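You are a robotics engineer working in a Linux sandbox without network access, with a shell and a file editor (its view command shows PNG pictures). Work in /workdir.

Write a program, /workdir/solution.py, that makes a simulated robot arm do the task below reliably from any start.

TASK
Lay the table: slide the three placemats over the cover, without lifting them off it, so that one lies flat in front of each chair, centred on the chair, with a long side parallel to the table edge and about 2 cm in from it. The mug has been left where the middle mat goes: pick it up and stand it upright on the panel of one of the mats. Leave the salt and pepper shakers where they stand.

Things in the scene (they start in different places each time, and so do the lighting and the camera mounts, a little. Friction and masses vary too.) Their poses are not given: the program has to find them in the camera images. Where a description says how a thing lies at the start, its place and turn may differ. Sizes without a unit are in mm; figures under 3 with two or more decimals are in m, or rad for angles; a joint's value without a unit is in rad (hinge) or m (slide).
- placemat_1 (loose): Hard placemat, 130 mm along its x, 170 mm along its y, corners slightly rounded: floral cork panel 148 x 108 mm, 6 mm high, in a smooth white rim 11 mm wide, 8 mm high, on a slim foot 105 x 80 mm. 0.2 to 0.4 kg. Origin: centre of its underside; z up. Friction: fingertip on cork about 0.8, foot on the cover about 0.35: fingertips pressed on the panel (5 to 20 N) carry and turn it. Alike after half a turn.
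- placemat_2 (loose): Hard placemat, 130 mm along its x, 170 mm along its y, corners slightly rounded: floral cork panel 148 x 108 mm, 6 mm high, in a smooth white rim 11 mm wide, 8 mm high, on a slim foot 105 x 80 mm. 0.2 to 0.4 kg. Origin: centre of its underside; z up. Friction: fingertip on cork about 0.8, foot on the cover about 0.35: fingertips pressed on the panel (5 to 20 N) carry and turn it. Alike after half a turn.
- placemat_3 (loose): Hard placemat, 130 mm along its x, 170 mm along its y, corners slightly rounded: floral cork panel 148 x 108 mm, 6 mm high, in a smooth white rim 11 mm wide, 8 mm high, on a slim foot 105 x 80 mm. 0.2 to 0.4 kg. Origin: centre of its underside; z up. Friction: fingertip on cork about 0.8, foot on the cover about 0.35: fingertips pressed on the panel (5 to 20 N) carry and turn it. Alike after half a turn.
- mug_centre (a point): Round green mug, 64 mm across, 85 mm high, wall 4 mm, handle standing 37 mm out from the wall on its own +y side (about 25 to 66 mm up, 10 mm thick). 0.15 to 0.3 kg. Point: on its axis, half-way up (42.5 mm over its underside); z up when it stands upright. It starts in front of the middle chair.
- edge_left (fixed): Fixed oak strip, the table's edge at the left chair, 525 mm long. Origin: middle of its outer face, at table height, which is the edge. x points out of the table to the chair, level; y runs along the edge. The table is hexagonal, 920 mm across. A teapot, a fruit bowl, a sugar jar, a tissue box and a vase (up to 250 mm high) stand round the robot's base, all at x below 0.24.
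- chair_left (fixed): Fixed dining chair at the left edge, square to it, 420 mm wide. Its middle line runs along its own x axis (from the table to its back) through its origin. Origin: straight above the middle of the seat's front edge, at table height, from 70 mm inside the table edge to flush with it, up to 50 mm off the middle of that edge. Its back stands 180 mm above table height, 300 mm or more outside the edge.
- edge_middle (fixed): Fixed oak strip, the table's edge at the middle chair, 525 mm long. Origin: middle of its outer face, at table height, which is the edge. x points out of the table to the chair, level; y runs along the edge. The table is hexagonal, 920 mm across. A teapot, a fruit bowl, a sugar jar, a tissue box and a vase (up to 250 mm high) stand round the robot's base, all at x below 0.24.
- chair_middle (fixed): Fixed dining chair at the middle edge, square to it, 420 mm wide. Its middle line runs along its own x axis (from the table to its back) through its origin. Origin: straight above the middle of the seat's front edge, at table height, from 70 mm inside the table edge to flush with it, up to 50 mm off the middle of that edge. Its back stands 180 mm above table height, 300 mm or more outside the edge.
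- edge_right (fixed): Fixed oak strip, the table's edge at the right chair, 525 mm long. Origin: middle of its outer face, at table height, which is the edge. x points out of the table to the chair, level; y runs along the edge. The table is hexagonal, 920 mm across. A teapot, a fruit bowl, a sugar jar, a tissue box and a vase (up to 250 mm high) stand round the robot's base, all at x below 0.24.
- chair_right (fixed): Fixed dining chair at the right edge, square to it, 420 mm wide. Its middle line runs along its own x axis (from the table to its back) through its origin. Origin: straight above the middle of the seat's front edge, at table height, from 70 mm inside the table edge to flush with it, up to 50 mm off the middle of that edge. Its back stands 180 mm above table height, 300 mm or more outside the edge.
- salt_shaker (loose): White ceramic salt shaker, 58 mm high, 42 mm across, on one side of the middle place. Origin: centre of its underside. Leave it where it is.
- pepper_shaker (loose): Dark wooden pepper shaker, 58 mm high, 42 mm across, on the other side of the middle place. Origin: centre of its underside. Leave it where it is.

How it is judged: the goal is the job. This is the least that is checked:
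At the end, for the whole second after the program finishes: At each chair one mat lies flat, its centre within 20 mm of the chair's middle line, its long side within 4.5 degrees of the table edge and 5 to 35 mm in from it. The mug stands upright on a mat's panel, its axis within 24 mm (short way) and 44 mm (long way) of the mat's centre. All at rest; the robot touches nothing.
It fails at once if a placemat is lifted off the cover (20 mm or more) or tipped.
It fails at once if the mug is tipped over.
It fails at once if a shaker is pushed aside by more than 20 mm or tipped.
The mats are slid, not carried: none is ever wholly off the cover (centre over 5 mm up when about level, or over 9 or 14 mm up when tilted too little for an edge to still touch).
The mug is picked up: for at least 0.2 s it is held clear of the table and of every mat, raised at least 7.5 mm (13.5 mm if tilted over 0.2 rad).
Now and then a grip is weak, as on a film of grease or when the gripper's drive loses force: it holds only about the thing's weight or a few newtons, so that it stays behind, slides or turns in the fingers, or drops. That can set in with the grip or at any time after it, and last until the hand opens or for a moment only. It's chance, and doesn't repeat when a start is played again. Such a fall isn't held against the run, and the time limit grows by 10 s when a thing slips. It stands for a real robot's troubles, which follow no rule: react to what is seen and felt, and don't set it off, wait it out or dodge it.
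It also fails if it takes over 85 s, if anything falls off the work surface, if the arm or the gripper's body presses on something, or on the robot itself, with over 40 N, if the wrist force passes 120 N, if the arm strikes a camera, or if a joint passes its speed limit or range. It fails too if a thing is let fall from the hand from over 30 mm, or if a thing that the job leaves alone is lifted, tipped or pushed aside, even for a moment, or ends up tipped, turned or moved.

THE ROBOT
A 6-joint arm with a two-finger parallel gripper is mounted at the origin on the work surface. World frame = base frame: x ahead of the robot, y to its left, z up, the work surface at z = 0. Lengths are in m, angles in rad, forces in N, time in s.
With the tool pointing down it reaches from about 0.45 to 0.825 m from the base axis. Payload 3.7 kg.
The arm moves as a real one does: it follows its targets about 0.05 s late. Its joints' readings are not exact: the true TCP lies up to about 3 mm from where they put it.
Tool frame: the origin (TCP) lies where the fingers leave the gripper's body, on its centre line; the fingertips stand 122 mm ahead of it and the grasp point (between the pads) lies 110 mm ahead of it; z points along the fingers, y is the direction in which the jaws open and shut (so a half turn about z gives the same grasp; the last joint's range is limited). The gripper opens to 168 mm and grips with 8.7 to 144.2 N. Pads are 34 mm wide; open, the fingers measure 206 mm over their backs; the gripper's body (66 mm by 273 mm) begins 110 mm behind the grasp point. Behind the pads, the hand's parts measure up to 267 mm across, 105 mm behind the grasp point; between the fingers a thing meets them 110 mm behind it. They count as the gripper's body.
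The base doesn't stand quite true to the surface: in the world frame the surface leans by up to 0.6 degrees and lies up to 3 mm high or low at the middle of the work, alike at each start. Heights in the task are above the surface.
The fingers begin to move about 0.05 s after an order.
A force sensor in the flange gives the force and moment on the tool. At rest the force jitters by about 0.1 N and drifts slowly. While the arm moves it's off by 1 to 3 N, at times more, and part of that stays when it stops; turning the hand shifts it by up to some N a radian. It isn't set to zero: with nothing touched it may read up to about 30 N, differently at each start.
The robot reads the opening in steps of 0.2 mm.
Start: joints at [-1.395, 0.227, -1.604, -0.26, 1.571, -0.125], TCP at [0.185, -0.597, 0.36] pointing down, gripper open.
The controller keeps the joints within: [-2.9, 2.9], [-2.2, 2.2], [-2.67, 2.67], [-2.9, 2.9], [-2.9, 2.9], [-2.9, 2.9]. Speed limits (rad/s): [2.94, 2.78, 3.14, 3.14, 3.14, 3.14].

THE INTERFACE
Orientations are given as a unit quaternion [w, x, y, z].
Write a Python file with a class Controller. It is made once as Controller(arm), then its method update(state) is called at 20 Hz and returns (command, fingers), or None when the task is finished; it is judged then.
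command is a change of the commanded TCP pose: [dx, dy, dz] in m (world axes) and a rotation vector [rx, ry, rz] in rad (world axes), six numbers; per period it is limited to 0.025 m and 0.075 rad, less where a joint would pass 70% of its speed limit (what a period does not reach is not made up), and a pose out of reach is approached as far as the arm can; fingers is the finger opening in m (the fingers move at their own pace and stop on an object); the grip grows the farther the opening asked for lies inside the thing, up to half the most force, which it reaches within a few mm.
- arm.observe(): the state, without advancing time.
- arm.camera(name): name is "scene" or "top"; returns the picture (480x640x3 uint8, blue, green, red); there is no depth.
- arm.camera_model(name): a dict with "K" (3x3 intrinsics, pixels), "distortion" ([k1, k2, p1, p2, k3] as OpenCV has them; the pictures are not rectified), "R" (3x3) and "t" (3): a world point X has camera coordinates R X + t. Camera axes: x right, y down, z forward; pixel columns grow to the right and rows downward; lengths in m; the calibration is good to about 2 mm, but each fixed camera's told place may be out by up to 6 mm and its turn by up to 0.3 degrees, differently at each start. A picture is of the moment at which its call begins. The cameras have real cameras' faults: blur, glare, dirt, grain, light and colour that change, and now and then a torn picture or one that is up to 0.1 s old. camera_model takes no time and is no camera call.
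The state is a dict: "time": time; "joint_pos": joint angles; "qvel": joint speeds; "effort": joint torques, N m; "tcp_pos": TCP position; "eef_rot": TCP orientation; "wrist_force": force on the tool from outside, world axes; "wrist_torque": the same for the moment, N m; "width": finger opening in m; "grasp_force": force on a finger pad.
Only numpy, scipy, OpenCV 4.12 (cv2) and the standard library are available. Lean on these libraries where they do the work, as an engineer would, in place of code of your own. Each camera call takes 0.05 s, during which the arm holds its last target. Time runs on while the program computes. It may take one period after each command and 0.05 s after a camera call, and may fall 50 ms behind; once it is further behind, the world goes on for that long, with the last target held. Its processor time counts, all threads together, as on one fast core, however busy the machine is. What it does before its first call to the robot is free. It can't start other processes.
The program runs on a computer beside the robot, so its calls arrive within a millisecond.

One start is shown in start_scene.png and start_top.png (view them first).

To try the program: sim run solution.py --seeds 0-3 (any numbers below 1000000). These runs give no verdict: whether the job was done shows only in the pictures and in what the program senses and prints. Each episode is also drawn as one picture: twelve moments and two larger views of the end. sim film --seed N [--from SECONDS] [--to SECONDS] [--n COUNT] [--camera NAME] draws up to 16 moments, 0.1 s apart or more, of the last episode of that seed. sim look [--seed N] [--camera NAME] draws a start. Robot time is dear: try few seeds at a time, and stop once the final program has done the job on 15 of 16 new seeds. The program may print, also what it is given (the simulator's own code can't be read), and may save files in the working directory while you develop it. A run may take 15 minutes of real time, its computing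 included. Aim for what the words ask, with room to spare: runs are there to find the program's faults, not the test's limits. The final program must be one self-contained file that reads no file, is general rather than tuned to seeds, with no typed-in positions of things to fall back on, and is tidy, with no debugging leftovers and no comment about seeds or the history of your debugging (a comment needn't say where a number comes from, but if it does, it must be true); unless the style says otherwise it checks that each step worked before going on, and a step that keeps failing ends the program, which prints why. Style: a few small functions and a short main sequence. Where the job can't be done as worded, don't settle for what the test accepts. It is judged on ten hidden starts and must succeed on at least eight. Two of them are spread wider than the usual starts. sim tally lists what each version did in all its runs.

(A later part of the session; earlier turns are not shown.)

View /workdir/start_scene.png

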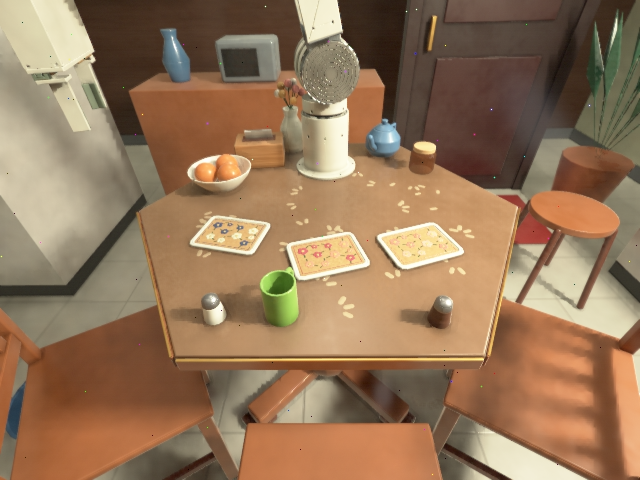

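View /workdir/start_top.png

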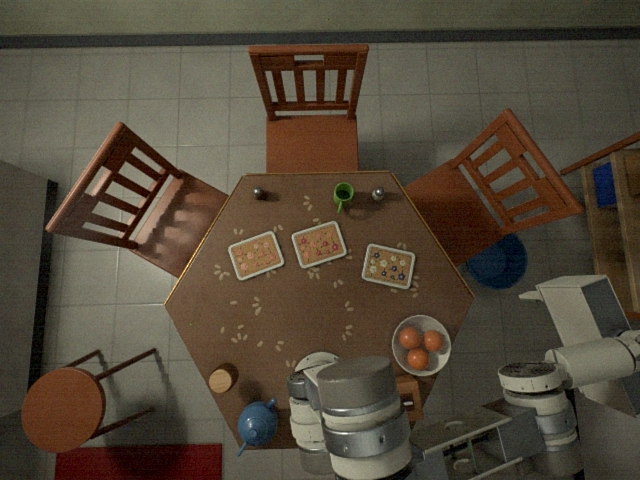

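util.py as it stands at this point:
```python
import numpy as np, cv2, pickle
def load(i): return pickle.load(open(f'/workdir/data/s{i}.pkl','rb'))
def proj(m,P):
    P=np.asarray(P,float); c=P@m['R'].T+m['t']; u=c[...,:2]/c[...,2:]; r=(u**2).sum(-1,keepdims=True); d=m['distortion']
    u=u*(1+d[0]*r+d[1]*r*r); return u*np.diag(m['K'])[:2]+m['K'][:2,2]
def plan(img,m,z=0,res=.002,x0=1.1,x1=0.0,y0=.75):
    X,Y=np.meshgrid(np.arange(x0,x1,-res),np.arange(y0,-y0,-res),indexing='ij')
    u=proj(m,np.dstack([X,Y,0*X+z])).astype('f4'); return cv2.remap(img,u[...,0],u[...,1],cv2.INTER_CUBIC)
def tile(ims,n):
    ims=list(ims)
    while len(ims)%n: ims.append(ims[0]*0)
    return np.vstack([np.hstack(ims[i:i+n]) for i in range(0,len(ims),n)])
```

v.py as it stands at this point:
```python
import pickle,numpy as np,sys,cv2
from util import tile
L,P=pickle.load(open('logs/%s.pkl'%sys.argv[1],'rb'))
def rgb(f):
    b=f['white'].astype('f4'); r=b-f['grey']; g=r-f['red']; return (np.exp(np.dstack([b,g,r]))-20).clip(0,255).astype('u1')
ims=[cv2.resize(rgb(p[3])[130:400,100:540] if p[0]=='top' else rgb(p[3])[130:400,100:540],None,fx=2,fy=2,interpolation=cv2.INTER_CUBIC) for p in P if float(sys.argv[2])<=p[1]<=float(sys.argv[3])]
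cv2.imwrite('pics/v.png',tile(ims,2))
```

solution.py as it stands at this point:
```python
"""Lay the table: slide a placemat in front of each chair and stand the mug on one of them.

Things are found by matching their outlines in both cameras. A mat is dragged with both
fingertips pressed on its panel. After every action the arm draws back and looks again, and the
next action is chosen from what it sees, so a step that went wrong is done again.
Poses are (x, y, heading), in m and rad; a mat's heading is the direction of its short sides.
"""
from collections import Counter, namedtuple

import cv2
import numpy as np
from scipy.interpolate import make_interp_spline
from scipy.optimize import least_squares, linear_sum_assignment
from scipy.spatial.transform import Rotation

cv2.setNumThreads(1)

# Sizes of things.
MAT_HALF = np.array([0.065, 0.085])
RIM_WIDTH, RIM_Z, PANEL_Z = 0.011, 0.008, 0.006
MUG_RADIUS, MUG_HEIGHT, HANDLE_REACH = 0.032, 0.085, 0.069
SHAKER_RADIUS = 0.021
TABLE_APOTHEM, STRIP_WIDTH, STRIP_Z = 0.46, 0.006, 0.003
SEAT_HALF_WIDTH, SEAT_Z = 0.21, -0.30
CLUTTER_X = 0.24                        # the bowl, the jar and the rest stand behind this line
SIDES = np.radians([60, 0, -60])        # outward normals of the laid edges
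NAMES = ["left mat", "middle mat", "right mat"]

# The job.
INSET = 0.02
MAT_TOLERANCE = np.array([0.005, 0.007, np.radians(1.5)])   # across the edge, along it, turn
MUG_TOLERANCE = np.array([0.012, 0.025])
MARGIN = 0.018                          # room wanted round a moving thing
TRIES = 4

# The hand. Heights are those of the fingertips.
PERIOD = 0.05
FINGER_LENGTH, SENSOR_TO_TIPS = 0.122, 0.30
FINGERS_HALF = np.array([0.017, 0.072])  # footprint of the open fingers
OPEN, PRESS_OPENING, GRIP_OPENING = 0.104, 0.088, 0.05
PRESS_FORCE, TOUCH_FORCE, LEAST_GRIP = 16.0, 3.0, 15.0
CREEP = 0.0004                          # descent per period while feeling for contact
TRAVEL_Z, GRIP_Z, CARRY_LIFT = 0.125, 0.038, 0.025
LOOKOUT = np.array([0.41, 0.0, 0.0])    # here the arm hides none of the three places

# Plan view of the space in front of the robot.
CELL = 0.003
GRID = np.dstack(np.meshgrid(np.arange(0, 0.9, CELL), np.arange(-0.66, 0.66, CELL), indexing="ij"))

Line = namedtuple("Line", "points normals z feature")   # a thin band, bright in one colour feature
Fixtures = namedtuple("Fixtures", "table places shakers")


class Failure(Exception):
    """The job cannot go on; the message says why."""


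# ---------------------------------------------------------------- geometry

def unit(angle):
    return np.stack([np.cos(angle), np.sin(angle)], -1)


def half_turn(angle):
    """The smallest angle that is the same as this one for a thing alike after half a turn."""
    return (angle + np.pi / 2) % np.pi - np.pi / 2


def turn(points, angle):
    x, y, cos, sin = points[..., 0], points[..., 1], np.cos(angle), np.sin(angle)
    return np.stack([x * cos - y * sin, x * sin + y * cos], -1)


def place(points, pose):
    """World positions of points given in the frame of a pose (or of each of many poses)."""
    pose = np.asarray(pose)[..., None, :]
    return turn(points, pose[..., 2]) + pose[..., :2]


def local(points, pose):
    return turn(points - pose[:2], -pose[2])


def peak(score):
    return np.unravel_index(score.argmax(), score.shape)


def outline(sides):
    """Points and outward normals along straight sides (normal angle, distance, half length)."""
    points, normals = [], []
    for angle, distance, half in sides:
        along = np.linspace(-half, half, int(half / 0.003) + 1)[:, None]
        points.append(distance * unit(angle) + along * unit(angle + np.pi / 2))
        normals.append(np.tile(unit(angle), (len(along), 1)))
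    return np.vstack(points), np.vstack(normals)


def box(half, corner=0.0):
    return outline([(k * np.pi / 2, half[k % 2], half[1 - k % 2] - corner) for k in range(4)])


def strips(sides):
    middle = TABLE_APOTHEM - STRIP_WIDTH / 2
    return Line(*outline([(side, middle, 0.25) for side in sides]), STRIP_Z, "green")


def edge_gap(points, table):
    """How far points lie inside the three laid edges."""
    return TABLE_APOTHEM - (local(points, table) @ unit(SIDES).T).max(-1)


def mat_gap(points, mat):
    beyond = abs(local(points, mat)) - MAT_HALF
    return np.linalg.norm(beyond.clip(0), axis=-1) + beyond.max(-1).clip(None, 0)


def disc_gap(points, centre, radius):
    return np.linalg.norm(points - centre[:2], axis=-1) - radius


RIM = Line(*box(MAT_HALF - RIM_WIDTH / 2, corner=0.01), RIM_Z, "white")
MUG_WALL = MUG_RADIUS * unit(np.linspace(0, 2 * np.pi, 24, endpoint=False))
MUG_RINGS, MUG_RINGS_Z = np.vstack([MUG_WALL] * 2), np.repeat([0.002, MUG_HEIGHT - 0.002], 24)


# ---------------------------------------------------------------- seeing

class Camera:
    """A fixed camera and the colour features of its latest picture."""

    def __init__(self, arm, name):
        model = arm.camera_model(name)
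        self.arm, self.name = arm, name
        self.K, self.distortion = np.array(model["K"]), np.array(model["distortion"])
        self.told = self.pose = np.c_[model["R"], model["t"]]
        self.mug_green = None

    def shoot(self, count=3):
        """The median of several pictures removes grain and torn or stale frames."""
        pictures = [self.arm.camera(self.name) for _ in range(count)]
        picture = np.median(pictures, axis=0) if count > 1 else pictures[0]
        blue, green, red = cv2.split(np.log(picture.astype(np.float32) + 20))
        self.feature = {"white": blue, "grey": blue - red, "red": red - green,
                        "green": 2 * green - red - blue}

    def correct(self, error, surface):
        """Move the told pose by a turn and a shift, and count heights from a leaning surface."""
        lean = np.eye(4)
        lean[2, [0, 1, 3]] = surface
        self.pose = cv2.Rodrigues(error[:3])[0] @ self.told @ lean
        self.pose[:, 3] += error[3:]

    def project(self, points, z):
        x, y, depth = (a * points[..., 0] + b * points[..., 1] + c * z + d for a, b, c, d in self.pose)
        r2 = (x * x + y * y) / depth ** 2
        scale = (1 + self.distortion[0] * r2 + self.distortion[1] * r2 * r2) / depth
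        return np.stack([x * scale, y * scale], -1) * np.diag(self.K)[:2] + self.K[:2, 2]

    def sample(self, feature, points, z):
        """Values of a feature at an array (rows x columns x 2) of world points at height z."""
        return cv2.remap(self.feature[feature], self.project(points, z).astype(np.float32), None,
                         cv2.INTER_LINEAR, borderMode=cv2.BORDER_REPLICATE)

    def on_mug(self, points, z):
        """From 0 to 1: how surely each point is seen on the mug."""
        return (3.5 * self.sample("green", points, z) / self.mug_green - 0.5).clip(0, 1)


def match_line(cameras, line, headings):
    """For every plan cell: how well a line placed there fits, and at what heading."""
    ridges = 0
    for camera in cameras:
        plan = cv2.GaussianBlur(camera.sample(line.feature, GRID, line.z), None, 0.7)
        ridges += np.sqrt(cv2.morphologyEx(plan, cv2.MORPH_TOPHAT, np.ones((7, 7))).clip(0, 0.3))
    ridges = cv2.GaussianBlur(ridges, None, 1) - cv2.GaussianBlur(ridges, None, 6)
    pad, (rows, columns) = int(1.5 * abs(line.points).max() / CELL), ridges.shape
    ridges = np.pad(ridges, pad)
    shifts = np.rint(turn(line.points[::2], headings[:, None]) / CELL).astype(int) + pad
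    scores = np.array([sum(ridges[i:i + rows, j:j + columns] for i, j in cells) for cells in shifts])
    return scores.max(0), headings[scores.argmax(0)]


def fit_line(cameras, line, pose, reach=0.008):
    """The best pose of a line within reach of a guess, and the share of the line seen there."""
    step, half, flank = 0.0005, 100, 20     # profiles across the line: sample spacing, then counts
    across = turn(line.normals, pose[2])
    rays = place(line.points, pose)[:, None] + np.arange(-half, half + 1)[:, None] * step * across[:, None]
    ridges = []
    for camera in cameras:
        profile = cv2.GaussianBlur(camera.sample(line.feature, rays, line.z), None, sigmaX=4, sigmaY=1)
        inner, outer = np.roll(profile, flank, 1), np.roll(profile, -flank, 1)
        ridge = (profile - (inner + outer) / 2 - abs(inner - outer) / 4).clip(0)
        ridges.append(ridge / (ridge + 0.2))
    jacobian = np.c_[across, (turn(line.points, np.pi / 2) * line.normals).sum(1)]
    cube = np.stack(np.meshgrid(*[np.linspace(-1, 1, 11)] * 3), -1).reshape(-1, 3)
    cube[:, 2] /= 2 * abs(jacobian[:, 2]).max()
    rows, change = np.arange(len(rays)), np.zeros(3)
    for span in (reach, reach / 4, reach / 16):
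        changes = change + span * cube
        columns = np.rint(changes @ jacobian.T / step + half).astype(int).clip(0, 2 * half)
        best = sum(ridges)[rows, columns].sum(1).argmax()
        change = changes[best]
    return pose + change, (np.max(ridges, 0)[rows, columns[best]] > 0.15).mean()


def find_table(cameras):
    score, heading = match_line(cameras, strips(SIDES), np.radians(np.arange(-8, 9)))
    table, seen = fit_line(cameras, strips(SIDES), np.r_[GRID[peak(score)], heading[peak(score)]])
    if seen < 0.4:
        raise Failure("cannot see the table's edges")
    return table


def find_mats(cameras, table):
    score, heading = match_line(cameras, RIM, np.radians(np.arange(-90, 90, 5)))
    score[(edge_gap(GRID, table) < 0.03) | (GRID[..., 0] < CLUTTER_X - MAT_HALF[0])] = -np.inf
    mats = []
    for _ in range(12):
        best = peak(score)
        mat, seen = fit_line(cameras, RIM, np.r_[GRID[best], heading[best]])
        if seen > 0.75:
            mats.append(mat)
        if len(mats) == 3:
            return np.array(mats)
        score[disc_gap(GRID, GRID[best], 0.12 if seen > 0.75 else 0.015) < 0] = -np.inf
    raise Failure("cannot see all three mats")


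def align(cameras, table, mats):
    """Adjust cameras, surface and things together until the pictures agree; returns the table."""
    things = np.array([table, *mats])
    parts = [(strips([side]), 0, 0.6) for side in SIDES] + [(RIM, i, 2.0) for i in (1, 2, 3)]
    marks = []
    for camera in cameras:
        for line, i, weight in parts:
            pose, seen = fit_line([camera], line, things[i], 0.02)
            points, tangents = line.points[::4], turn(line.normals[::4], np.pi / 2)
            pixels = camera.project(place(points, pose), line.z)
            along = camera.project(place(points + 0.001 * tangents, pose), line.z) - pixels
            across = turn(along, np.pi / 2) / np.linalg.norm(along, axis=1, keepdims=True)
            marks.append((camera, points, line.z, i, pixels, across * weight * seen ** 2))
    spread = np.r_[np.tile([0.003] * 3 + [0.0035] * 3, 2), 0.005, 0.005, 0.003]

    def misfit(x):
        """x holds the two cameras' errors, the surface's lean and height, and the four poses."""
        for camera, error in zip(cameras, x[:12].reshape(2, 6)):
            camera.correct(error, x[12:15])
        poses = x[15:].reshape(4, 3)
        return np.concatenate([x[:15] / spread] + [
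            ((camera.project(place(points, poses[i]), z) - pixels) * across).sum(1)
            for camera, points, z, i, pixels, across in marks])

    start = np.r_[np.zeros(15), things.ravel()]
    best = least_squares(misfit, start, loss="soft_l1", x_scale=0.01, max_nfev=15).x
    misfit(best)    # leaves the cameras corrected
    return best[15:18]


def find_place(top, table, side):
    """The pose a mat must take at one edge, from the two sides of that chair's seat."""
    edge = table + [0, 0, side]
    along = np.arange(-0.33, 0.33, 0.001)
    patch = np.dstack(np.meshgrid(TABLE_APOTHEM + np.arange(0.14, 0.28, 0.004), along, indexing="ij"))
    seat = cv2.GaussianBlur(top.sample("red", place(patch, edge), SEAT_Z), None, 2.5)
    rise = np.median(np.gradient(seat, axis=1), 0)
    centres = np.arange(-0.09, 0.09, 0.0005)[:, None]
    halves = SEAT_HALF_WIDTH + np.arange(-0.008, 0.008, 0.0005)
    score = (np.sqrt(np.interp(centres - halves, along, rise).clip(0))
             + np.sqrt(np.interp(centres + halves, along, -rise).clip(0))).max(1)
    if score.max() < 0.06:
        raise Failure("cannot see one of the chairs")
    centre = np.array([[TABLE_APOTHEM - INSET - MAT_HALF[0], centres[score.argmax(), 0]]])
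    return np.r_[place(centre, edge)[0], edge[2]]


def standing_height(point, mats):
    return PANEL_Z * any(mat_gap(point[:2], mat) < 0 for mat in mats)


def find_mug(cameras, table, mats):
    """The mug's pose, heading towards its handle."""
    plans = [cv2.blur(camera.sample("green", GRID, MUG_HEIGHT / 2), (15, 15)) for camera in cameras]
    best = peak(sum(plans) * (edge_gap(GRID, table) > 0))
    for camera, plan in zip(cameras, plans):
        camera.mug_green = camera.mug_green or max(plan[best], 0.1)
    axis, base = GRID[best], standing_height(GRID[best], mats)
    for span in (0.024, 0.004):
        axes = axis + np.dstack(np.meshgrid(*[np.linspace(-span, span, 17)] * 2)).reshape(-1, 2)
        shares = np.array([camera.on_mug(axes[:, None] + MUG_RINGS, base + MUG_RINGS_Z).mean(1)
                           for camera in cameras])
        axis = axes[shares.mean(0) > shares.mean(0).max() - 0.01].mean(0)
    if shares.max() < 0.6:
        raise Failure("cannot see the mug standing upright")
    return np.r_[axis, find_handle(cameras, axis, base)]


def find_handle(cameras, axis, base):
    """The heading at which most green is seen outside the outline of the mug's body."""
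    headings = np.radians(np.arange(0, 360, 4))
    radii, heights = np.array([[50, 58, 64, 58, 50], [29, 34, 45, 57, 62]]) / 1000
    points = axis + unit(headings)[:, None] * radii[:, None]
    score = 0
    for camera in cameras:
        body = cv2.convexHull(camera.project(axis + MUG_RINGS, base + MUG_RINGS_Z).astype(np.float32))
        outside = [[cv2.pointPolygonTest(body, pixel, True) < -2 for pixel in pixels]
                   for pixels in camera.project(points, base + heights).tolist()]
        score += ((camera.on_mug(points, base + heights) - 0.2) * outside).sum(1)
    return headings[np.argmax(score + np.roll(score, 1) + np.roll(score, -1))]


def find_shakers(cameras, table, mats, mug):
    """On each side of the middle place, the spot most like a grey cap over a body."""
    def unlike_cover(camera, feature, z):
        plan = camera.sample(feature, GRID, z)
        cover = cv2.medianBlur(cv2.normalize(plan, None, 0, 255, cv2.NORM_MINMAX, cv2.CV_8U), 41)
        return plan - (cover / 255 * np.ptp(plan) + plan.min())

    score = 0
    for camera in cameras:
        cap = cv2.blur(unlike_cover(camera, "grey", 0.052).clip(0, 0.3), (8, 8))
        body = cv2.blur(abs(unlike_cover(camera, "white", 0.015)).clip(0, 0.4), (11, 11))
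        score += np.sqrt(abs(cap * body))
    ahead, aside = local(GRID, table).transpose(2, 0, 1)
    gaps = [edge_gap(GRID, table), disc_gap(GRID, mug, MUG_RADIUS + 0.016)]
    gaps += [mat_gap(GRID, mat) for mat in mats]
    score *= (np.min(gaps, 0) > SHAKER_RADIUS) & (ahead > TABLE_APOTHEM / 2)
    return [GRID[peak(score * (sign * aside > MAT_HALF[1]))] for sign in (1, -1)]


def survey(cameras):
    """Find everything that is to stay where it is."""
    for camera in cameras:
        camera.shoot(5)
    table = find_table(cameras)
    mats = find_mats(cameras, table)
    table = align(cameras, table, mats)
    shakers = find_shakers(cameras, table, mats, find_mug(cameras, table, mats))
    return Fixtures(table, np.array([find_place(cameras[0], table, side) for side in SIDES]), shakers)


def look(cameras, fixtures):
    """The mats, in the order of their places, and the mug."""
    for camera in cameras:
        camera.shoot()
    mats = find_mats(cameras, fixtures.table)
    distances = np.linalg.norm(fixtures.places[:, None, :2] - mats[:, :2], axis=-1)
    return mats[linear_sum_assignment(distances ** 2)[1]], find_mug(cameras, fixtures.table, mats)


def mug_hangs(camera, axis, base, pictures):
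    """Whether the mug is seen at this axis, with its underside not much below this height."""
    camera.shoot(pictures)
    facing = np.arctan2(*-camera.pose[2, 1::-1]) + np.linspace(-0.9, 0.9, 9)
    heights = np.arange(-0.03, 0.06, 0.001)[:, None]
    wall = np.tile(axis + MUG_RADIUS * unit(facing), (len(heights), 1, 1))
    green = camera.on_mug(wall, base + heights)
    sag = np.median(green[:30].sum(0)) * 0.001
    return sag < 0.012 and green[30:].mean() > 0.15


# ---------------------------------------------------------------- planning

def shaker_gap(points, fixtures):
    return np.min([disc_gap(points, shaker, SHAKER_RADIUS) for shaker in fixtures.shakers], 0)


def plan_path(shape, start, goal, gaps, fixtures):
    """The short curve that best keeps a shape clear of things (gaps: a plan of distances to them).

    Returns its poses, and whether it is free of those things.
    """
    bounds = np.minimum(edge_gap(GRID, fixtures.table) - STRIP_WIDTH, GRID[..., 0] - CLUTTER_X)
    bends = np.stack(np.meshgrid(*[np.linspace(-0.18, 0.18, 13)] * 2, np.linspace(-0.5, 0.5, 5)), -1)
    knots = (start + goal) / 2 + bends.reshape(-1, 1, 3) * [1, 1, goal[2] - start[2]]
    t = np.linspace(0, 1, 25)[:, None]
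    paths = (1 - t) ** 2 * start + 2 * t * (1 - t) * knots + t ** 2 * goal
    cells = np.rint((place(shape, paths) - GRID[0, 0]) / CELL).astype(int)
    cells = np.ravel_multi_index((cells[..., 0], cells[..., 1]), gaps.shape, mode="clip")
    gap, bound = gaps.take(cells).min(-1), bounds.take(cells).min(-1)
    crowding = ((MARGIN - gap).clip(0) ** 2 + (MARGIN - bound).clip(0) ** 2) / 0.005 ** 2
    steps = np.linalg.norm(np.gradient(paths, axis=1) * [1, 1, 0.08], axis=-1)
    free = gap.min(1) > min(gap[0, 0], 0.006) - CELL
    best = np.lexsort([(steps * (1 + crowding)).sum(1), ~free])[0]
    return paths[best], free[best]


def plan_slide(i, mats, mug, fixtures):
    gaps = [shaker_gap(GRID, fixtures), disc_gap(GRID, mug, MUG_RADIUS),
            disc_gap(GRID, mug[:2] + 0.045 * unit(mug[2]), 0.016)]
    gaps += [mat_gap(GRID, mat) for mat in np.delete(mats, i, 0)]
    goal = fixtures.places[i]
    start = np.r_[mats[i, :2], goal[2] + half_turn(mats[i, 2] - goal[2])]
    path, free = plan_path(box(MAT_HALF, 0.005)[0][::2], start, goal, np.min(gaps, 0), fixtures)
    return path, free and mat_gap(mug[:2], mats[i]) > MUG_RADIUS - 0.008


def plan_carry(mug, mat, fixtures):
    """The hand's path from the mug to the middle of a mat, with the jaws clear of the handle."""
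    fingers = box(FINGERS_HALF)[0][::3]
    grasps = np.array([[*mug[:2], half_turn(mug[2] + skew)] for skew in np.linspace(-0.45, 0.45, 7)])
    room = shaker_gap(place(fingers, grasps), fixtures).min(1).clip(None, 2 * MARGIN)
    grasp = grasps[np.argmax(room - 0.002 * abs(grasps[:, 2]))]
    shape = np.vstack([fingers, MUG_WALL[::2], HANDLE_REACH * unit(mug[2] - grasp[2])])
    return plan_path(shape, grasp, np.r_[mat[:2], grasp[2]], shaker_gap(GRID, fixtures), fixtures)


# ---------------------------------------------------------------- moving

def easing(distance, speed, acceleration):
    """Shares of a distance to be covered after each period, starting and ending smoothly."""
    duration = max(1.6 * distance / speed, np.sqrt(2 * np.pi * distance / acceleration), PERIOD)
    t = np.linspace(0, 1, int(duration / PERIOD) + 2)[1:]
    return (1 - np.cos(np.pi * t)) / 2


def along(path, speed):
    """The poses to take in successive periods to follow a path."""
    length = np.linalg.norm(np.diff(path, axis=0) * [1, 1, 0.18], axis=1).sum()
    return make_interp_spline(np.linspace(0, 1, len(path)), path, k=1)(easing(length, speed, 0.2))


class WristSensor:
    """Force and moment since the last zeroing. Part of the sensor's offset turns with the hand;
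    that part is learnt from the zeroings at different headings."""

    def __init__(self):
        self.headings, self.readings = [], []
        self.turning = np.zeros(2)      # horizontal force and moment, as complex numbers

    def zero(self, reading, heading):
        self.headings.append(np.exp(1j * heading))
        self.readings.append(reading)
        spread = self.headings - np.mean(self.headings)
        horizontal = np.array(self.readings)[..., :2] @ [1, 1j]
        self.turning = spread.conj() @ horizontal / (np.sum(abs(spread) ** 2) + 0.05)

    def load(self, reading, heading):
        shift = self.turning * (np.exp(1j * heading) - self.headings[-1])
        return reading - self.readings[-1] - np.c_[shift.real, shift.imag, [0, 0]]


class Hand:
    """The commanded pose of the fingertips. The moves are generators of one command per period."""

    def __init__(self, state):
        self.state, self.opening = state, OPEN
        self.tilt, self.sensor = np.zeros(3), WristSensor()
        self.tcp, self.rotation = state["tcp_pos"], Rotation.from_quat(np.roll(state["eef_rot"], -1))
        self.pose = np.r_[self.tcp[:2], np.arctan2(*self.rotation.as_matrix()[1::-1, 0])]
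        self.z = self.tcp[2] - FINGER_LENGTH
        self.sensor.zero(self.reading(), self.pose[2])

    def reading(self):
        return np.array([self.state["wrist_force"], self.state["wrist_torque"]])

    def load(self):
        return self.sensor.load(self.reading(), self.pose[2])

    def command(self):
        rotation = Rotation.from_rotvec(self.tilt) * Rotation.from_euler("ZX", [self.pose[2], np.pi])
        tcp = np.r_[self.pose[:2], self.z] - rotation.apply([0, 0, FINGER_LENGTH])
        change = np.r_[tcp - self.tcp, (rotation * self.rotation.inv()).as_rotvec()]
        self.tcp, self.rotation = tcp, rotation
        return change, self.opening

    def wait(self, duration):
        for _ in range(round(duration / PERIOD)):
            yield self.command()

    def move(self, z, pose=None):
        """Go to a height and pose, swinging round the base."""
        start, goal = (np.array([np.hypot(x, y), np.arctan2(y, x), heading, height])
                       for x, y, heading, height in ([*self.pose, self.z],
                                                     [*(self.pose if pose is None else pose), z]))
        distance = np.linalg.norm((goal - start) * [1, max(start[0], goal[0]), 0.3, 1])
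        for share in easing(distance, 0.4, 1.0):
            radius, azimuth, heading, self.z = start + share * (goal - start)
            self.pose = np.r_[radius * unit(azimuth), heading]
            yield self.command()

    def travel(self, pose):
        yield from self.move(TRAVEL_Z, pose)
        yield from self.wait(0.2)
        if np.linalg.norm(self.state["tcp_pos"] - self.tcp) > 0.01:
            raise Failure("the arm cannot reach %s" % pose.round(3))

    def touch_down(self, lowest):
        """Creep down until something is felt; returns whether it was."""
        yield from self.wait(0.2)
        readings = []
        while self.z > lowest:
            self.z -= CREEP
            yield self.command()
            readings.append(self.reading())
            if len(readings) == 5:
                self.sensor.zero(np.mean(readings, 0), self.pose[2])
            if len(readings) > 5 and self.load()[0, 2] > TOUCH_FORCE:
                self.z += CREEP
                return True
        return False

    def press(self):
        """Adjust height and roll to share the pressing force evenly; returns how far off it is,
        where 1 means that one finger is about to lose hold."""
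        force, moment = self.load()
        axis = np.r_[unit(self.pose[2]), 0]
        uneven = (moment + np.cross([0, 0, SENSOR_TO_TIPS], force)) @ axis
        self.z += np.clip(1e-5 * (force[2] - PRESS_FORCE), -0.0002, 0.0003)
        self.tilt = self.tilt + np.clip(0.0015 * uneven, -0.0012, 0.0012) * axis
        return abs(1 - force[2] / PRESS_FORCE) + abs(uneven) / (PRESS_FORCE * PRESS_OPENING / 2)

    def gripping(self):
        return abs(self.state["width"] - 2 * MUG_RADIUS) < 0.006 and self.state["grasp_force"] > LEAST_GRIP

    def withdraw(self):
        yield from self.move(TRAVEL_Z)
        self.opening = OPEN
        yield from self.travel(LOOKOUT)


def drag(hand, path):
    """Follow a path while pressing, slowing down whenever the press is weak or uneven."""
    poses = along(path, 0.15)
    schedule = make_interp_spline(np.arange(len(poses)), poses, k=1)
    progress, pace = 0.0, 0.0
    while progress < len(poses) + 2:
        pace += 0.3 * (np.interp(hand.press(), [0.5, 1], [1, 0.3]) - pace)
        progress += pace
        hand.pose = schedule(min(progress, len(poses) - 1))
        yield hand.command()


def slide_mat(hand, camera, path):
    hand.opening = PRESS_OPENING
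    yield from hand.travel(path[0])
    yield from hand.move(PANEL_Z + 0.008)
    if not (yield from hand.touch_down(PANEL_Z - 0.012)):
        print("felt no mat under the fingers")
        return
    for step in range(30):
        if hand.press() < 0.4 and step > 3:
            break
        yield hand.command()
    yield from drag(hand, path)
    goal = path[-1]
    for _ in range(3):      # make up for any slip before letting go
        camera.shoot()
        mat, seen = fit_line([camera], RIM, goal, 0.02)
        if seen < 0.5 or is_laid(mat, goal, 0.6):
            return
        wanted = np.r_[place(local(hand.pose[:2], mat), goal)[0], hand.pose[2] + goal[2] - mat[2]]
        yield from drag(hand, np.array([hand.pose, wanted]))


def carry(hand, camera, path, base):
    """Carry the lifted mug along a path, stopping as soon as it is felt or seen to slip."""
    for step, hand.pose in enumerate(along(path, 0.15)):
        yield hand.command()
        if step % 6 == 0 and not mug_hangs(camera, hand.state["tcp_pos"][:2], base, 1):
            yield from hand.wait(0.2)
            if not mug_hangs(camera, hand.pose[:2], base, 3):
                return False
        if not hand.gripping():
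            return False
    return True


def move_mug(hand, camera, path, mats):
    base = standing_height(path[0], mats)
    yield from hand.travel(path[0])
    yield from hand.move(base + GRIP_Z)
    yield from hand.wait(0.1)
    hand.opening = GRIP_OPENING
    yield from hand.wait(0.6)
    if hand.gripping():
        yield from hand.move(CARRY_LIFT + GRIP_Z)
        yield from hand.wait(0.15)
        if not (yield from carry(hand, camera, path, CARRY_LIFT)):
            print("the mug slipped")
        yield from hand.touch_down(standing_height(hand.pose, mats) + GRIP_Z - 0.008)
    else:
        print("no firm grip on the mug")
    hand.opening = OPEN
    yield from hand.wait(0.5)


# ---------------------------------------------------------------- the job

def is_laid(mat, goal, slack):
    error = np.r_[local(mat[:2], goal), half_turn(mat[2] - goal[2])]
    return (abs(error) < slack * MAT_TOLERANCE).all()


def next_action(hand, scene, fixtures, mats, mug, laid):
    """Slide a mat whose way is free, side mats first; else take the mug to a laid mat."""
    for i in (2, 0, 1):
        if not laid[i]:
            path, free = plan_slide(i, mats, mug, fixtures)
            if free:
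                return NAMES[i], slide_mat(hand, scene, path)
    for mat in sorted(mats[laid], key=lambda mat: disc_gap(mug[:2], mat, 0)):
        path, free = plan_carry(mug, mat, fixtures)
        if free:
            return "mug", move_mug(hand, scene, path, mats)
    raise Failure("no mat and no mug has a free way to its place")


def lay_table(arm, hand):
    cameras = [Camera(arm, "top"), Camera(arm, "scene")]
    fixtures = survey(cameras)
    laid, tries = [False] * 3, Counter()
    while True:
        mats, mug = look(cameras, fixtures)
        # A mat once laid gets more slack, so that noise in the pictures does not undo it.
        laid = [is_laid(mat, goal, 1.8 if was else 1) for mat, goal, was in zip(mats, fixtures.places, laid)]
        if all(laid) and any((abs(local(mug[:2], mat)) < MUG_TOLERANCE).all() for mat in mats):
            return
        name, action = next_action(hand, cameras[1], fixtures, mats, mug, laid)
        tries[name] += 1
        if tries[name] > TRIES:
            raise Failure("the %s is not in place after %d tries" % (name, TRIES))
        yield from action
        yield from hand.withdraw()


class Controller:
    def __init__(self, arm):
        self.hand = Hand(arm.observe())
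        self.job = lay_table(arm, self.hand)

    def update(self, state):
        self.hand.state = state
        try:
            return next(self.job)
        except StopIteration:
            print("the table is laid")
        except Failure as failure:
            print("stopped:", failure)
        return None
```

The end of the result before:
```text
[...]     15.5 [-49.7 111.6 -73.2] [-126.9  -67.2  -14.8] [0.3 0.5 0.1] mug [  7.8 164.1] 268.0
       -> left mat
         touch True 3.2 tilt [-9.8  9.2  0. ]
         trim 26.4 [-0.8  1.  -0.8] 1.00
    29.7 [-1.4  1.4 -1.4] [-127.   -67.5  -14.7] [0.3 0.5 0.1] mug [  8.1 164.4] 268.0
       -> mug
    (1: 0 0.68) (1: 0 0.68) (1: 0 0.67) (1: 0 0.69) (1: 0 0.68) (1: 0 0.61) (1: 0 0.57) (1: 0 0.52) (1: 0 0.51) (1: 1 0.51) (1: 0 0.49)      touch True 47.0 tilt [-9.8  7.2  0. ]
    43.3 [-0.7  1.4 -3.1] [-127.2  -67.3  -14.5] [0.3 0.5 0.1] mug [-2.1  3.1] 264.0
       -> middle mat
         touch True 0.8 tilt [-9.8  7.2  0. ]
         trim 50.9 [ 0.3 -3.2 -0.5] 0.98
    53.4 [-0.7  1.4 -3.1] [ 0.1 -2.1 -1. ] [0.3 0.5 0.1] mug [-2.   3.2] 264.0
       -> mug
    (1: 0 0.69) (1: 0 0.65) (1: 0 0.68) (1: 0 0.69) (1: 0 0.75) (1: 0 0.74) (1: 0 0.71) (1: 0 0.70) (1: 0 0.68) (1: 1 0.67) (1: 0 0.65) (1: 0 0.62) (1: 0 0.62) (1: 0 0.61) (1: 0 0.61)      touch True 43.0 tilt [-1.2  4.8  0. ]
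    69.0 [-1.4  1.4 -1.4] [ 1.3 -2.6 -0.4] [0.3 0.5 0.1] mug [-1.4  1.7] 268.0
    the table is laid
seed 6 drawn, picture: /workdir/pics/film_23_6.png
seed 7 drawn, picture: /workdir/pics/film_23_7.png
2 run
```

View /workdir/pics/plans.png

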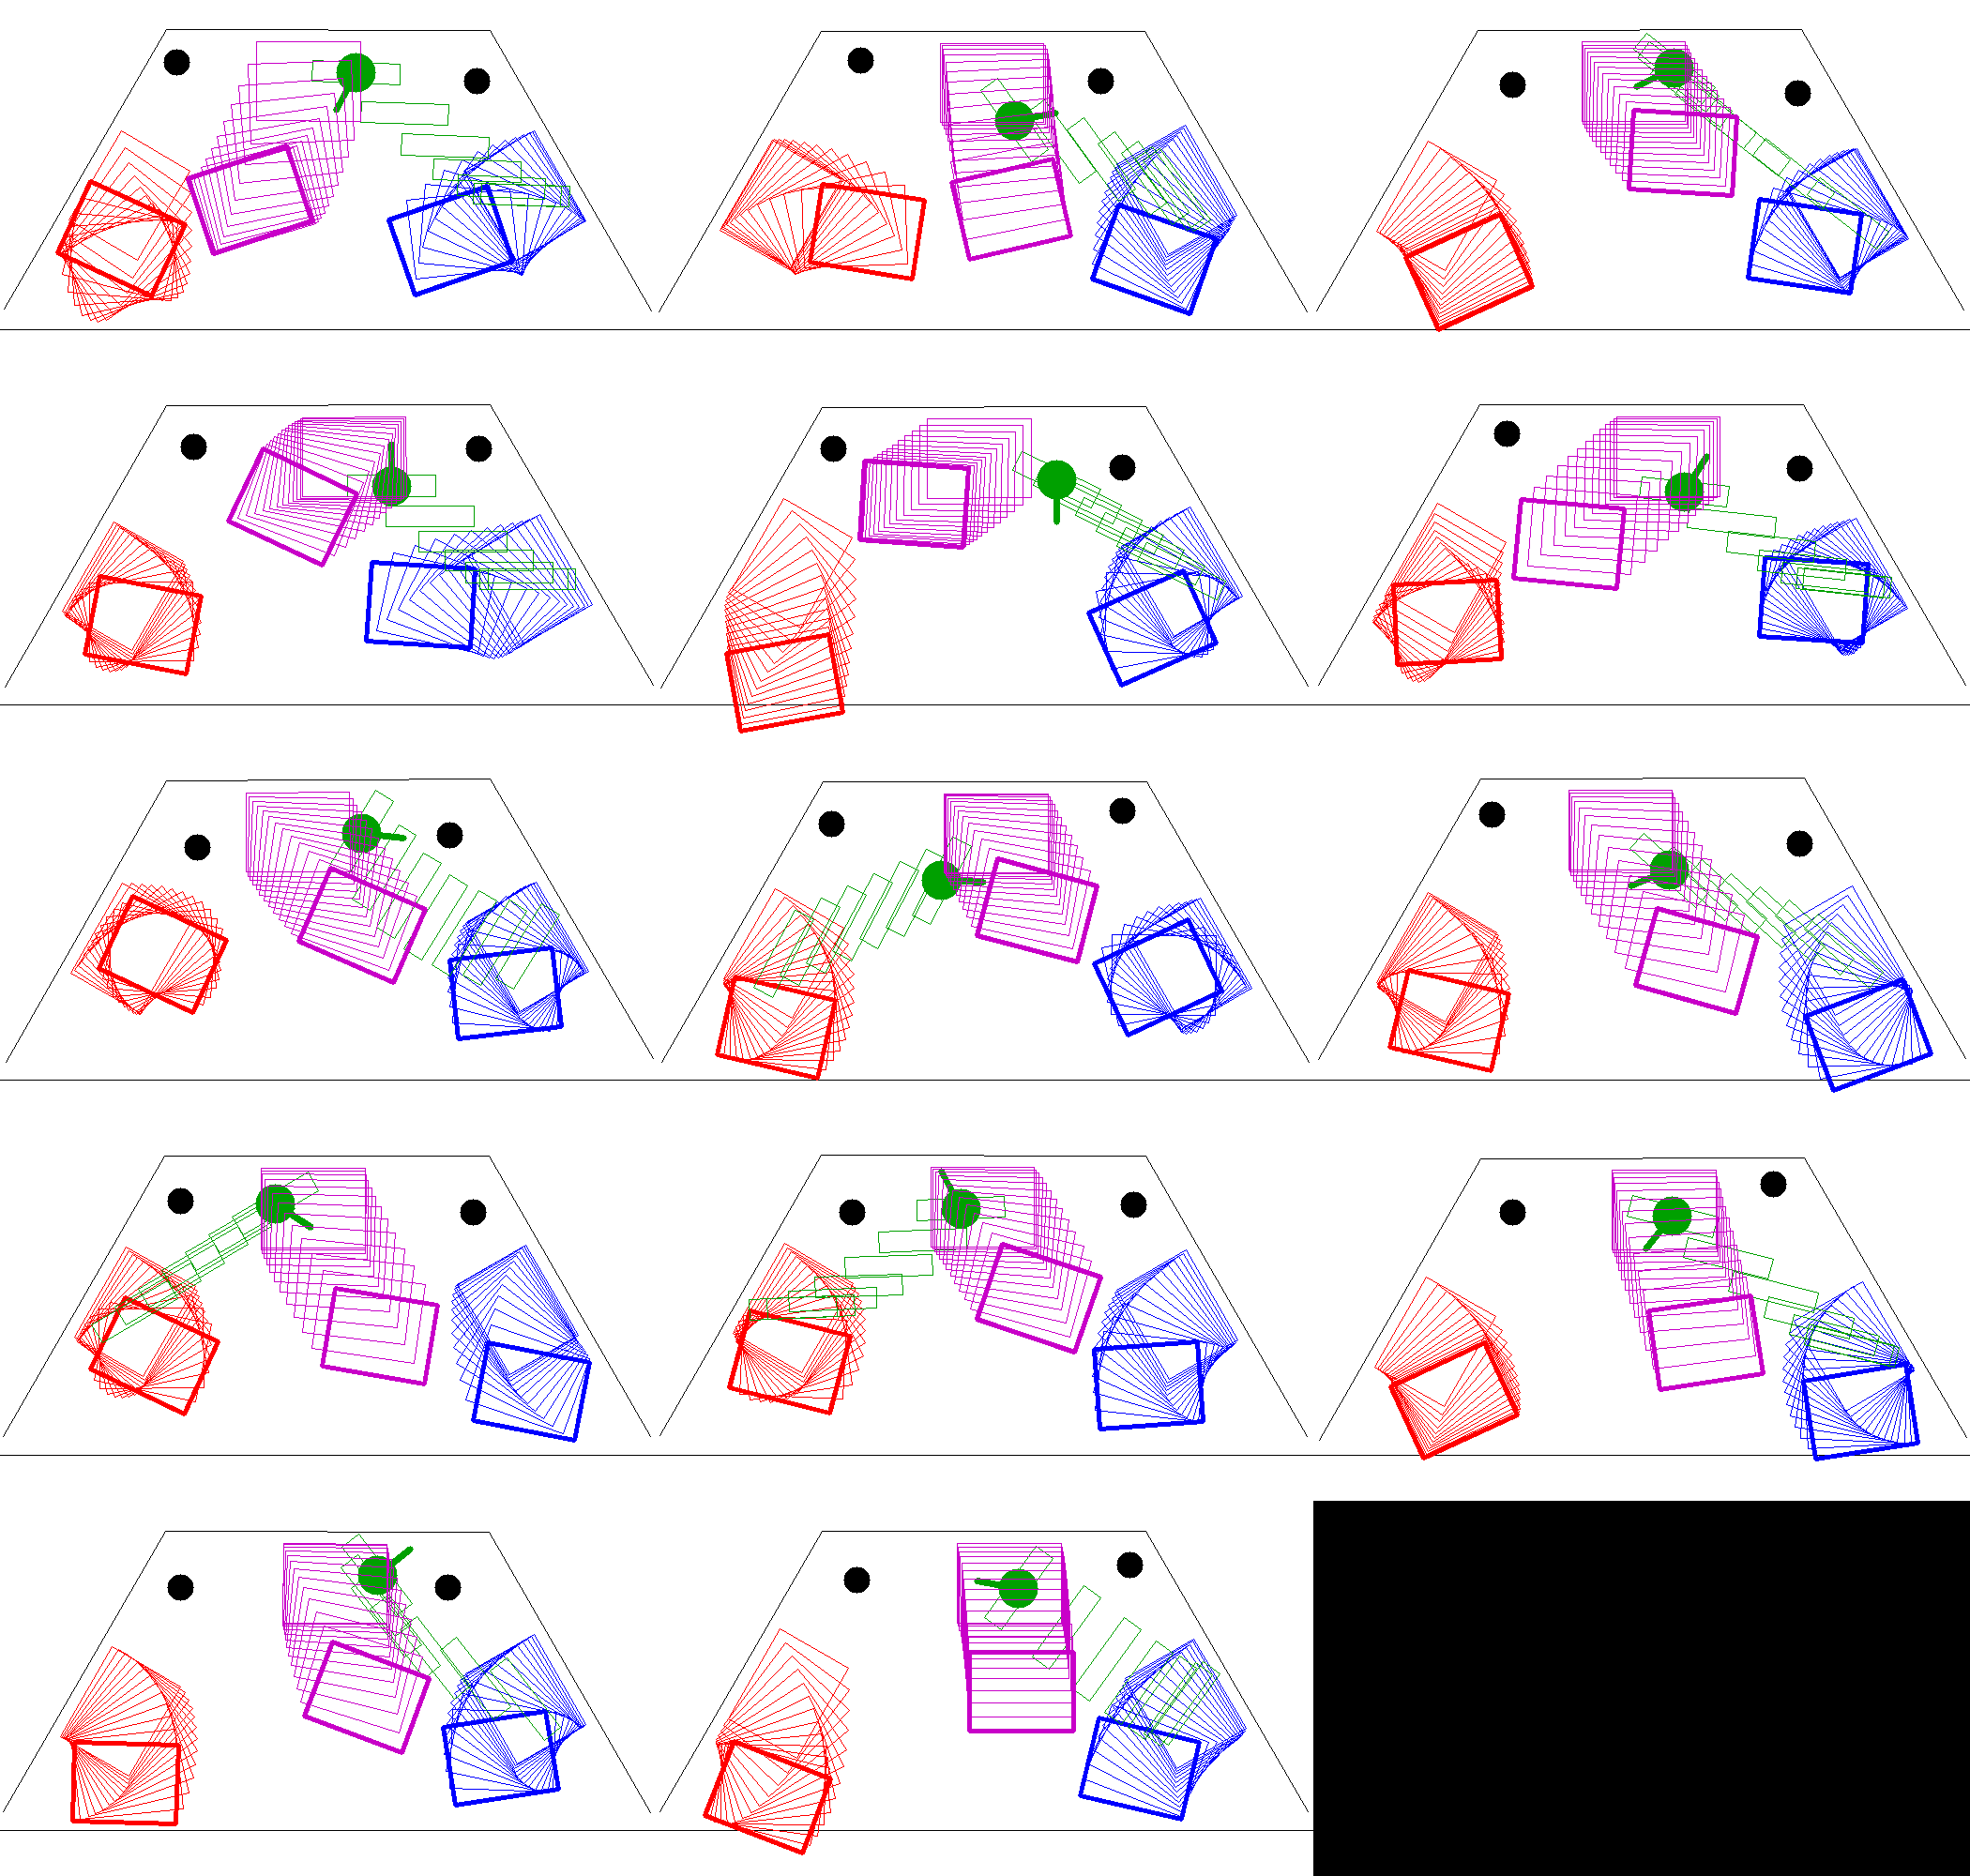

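```bash
cd /workdir; cat > c.py <<'E'
import pickle,sys
from solution import *
from util import load
np.set_printoptions(precision=1,suppress=True,linewidth=200)
class A:
    def __init__(s,d): s.d=d; s.i=0
    def camera_model(s,n): return s.d[n+'_m']
    def camera(s,n): s.i+=1; return s.d[n][s.i%4]
a=A(load(7)); C=[Camera(a,n) for n in ('top','scene')]; fx=survey(C)
L,P=pickle.load(open('logs/42402.pkl','rb'))
for i,p in enumerate(P[:-1]):
  if p[0]=='top' and p[1]>20:
    for c,q in zip(C,P[i:i+2]): c.pose=q[2]; c.feature={k:v.astype('f4') for k,v in q[3].items()}
    g=fx.places[0]; e=lambda r:(np.r_[local(r[0][:2],g)*1000,np.degrees(half_turn(r[0][2]-g[2]))],round(float(r[1]),2))
    sc,h=match_line(C,RIM,np.radians(np.arange(-90,90,5))); sc[disc_gap(GRID,g,.03)>0]=-9; b=peak(sc); m=np.r_[GRID[b],h[b]]
    print(round(p[1]),'coarse',*e((m,0)),'joint',*e(fit_line(C,RIM,m)),'fromgoal',*e(fit_line(C,RIM,g)),'top',*e(fit_line(C[:1],RIM,g)),'scene',*e(fit_line(C[1:],RIM,g)))
E
python3 c.py; python3 v.py 42402 28 45
```

View /workdir/pics/v.png

```text
30 coarse [-1.  0. -0.] 0.0 joint [-1.4  1.  -1.5] 1.0 fromgoal [-1.4  0.9 -1.5] 1.0 top [-1.   1.5 -1.4] 1.0 scene [-2.   0.6 -1.8] 1.0
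43 coarse [-1.  0. -5.] 0.0 joint [-0.7  1.  -3.1] 1.0 fromgoal [-0.6  1.1 -2.4] 1.0 top [-0.6  1.7 -1.6] 1.0 scene [-1.3  0.3 -2.8] 0.84
53 coarse [-1.  0. -5.] 0.0 joint [-0.7  1.  -3.1] 1.0 fromgoal [-0.6  1.1 -2.4] 1.0 top [-0.6  1.7 -1.6] 1.0 scene [-1.3  0.3 -2.8] 0.84
69 coarse [-1.  0. -0.] 0.0 joint [-1.4  1.  -1.5] 1.0 fromgoal [-1.4  0.9 -1.5] 1.0 top [-1.   1.5 -1.4] 1.0 scene [-2.   0.6 -1.8] 1.0
```

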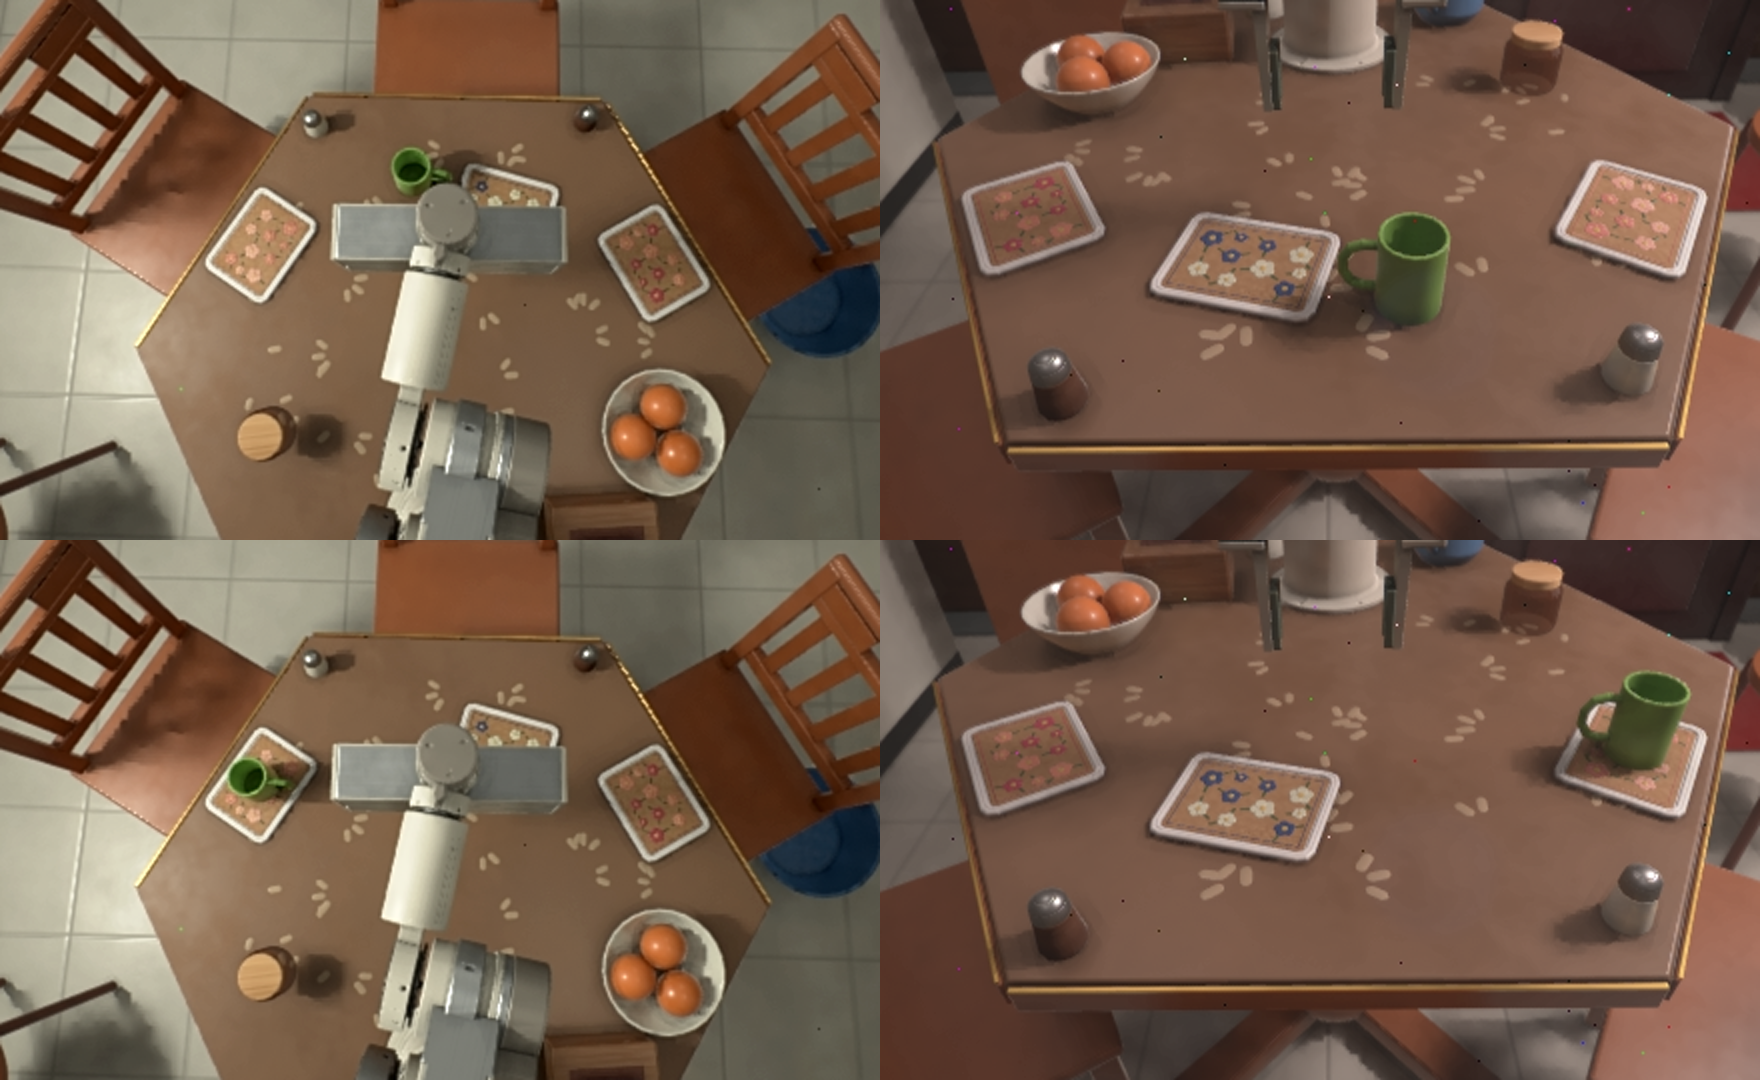

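```bash
cd /workdir; cp solution.py s0.py; cat > t3.py <<'E'
import glob
from util import load
from solution import *
np.set_printoptions(precision=1,suppress=True,linewidth=200)
class A:
    def __init__(s,d): s.d=d; s.i=0
    def camera_model(s,n): return s.d[n+'_m']
    def camera(s,n): s.i+=1; return s.d[n][s.i%4]
T=[];D=[];S=[];S2=[]
for k in range(14):
    a=A(load(k)); C=[Camera(a,n) for n in ('top','scene')]; fx=survey(C); M,mug=look(C,fx); T.append(fx.table); S2.append(fit_line(C,strips(SIDES),fx.table)[1])
    for m in M:
        r=[fit_line([c],RIM,m) for c in C]; D.append(r[0][0]-r[1][0]); S.append([x[1] for x in r])
print('table',np.mean(T,0)*1e3,np.std(T,0)*1e3,min(S2),'diff',np.mean(D,0)*1e3,np.std(D,0)*1e3,np.abs(D).max(0)*1e3,np.min(S,0)*100)
E
python3 t3.py
for v in "(profile - np.maximum(inner, outer)).clip(0)" "(profile - (inner + outer) / 2 - abs(inner - outer) / 4).clip(0)"; do
python3 - "$v" <<'E'
import sys
s=open('s0.py').read()
s=s.replace("(profile - (inner + outer) / 2 - abs(inner - outer) / 4).clip(0)",sys.argv[1]).replace("ridges.append(ridge / (ridge + 0.2))","ridges.append(ridge / (cv2.dilate(ridge, np.ones((1, 2 * flank + 1))) + 0.2))")
open('solution.py','w').write(s)
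E
python3 t3.py; python3 c.py; done
```

```text
table [270.9   1.3   0.9] [1.7 1.9 2.4] 0.9484126984126984 diff [ 0.1  0.  -0.2] [0.4 0.7 4.2] [ 1.1  1.8 15.1] [100.   86.6]
table [270.7   1.6   0.4] [1.8 2.2 2.5] 0.6547619047619048 diff [0.1 0.1 0.1] [0.3 0.7 3.4] [ 0.8  2.  12.2] [98.8 84.1]
30 coarse [-1.  -0.3  0. ] 0.0 joint [-1.5  0.7 -1.4] 1.0 fromgoal [-1.4  0.8 -1.5] 1.0 top [-0.9  1.3 -1.5] 1.0 scene [-1.9  0.3 -1.7] 1.0
43 coarse [-1.  -0.3 -5. ] 0.0 joint [-1.   0.9 -2.7] 1.0 fromgoal [-1.3  0.8 -2.3] 1.0 top [-0.7  1.3 -1.6] 1.0 scene [-1.7  0.1 -2.4] 0.82
53 coarse [-1.  -0.3 -5. ] 0.0 joint [-1.   0.9 -2.7] 1.0 fromgoal [-1.3  0.8 -2.3] 1.0 top [-0.7  1.3 -1.6] 1.0 scene [-1.7  0.1 -2.4] 0.82
69 coarse [-1.  -0.3  0. ] 0.0 joint [-1.5  0.7 -1.4] 1.0 fromgoal [-1.4  0.8 -1.5] 1.0 top [-0.9  1.3 -1.5] 1.0 scene [-1.9  0.3 -1.7] 1.0
table [270.8   1.2   0.8] [1.7 2.  2.5] 0.9444444444444444 diff [ 0.1  0.  -0.7] [0.4 0.7 3.2] [1.1 1.7 8.6] [100.   85.4]
30 coarse [-1.1 -0.1 -0. ] 0.0 joint [-1.3  1.1 -1.6] 1.0 fromgoal [-1.5  1.1 -1.8] 1.0 top [-0.9  1.3 -1.5] 1.0 scene [-1.9  0.3 -1.7] 1.0
43 coarse [-1.1 -0.1 -5. ] 0.0 joint [-1.1  1.1 -2.8] 1.0 fromgoal [-1.   0.8 -2.2] 1.0 top [-0.8  1.6 -1.9] 1.0 scene [-1.6 -0.1 -2.4] 0.83
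53 coarse [-1.1 -0.1 -5. ] 0.0 joint [-1.1  1.1 -2.8] 1.0 fromgoal [-1.3  0.8 -2.3] 1.0 top [-0.8  1.6 -1.9] 1.0 scene [-1.6 -0.1 -2.4] 0.83
69 coarse [-1.1 -0.1 -0. ] 0.0 joint [-1.5  1.2 -1.7] 1.0 fromgoal [-1.5  1.1 -1.8] 1.0 top [-0.9  1.3 -1.5] 1.0 scene [-1.9  0.3 -1.7] 1.0
```

```bash
cd /workdir; python3 - <<'E'
s=open('s0.py').read()
i=s.index('def fit_line'); j=s.index('def find_table')
s=s[:i]+'''def ridge_profiles(camera, line, pose):
    """Across each point of a line (rows): how much like the band's middle each offset looks."""
    rays = place(line.points[:, None] + OFFSETS[:, None] * line.normals[:, None], pose)
    profile = cv2.GaussianBlur(camera.sample(line.feature, rays, line.z), (25, 1), 4)
    inner, outer = np.roll(profile, 20, 1), np.roll(profile, -20, 1)
    ridge = (profile - (inner + outer) / 2 - abs(inner - outer) / 4).clip(0)
    return ridge / (cv2.dilate(ridge, np.ones((1, 41))) + 0.2)


def fit_line(cameras, line, pose, reach=0.008):
    """The best pose of a line within reach of a guess, and the share of the line seen there."""
    lever = (turn(line.points, np.pi / 2) * line.normals).sum(1)
    cube = np.stack(np.meshgrid(*[np.linspace(-1, 1, 9)] * 3), -1).reshape(-1, 3)
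    cube[:, 2] /= abs(lever).max()
    for span in reach / 3 ** np.arange(4):
        ridges = np.array([ridge_profiles(camera, line, pose) for camera in cameras])
        shifts = span * cube @ np.c_[turn(line.normals, pose[2]), lever].T
        fits = sum(np.interp(shift, OFFSETS, ridge) for shift, ridge in zip(shifts.T, ridges.sum(0)))
        pose = pose + span * cube[fits.argmax()]
    return pose, (ridges.max(0)[:, len(OFFSETS) // 2] > 0.15).mean()


'''+s[j:]
s=s.replace('''
Line = namedtuple''','''OFFSETS = np.linspace(-0.04, 0.04, 161)     # where a profile across a line is sampled

Line = namedtuple''')
open('solution.py','w').write(s)
E
time python3 t3.py; python3 c.py
```

```text
table [270.8   1.2   0.8] [1.7 2.1 2.7] 0.9126984126984127 diff [ 0.2  0.  -0.2] [0.3 0.7 2.7] [1.3 1.8 9.6] [100.   84.1]
30 coarse [-0.8  0.8 -0. ] 0.0 joint [-1.2  1.9 -2.1] 1.0 fromgoal [-1.1  1.9 -2. ] 1.0 top [-0.8  2.6 -1.6] 1.0 scene [-1.6  1.4 -2.2] 1.0
43 coarse [-0.8  0.8 -5. ] 0.0 joint [-0.9  1.8 -2.5] 1.0 fromgoal [-0.8  1.8 -2.4] 1.0 top [-0.5  2.6 -2. ] 1.0 scene [-1.2  0.8 -2.7] 0.8
53 coarse [-0.8  0.8 -5. ] 0.0 joint [-0.9  1.8 -2.5] 1.0 fromgoal [-0.8  1.8 -2.6] 1.0 top [-0.5  2.6 -2. ] 1.0 scene [-1.2  0.8 -2.7] 0.8
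69 coarse [-0.8  0.8 -0. ] 0.0 joint [-1.2  1.9 -2.1] 1.0 fromgoal [-1.1  1.9 -2. ] 1.0 top [-0.8  2.6 -1.6] 1.0 scene [-1.6  1.4 -2.2] 1.0

real	0m19.060s
user	0m22.575s
sys	0m0.884s
```

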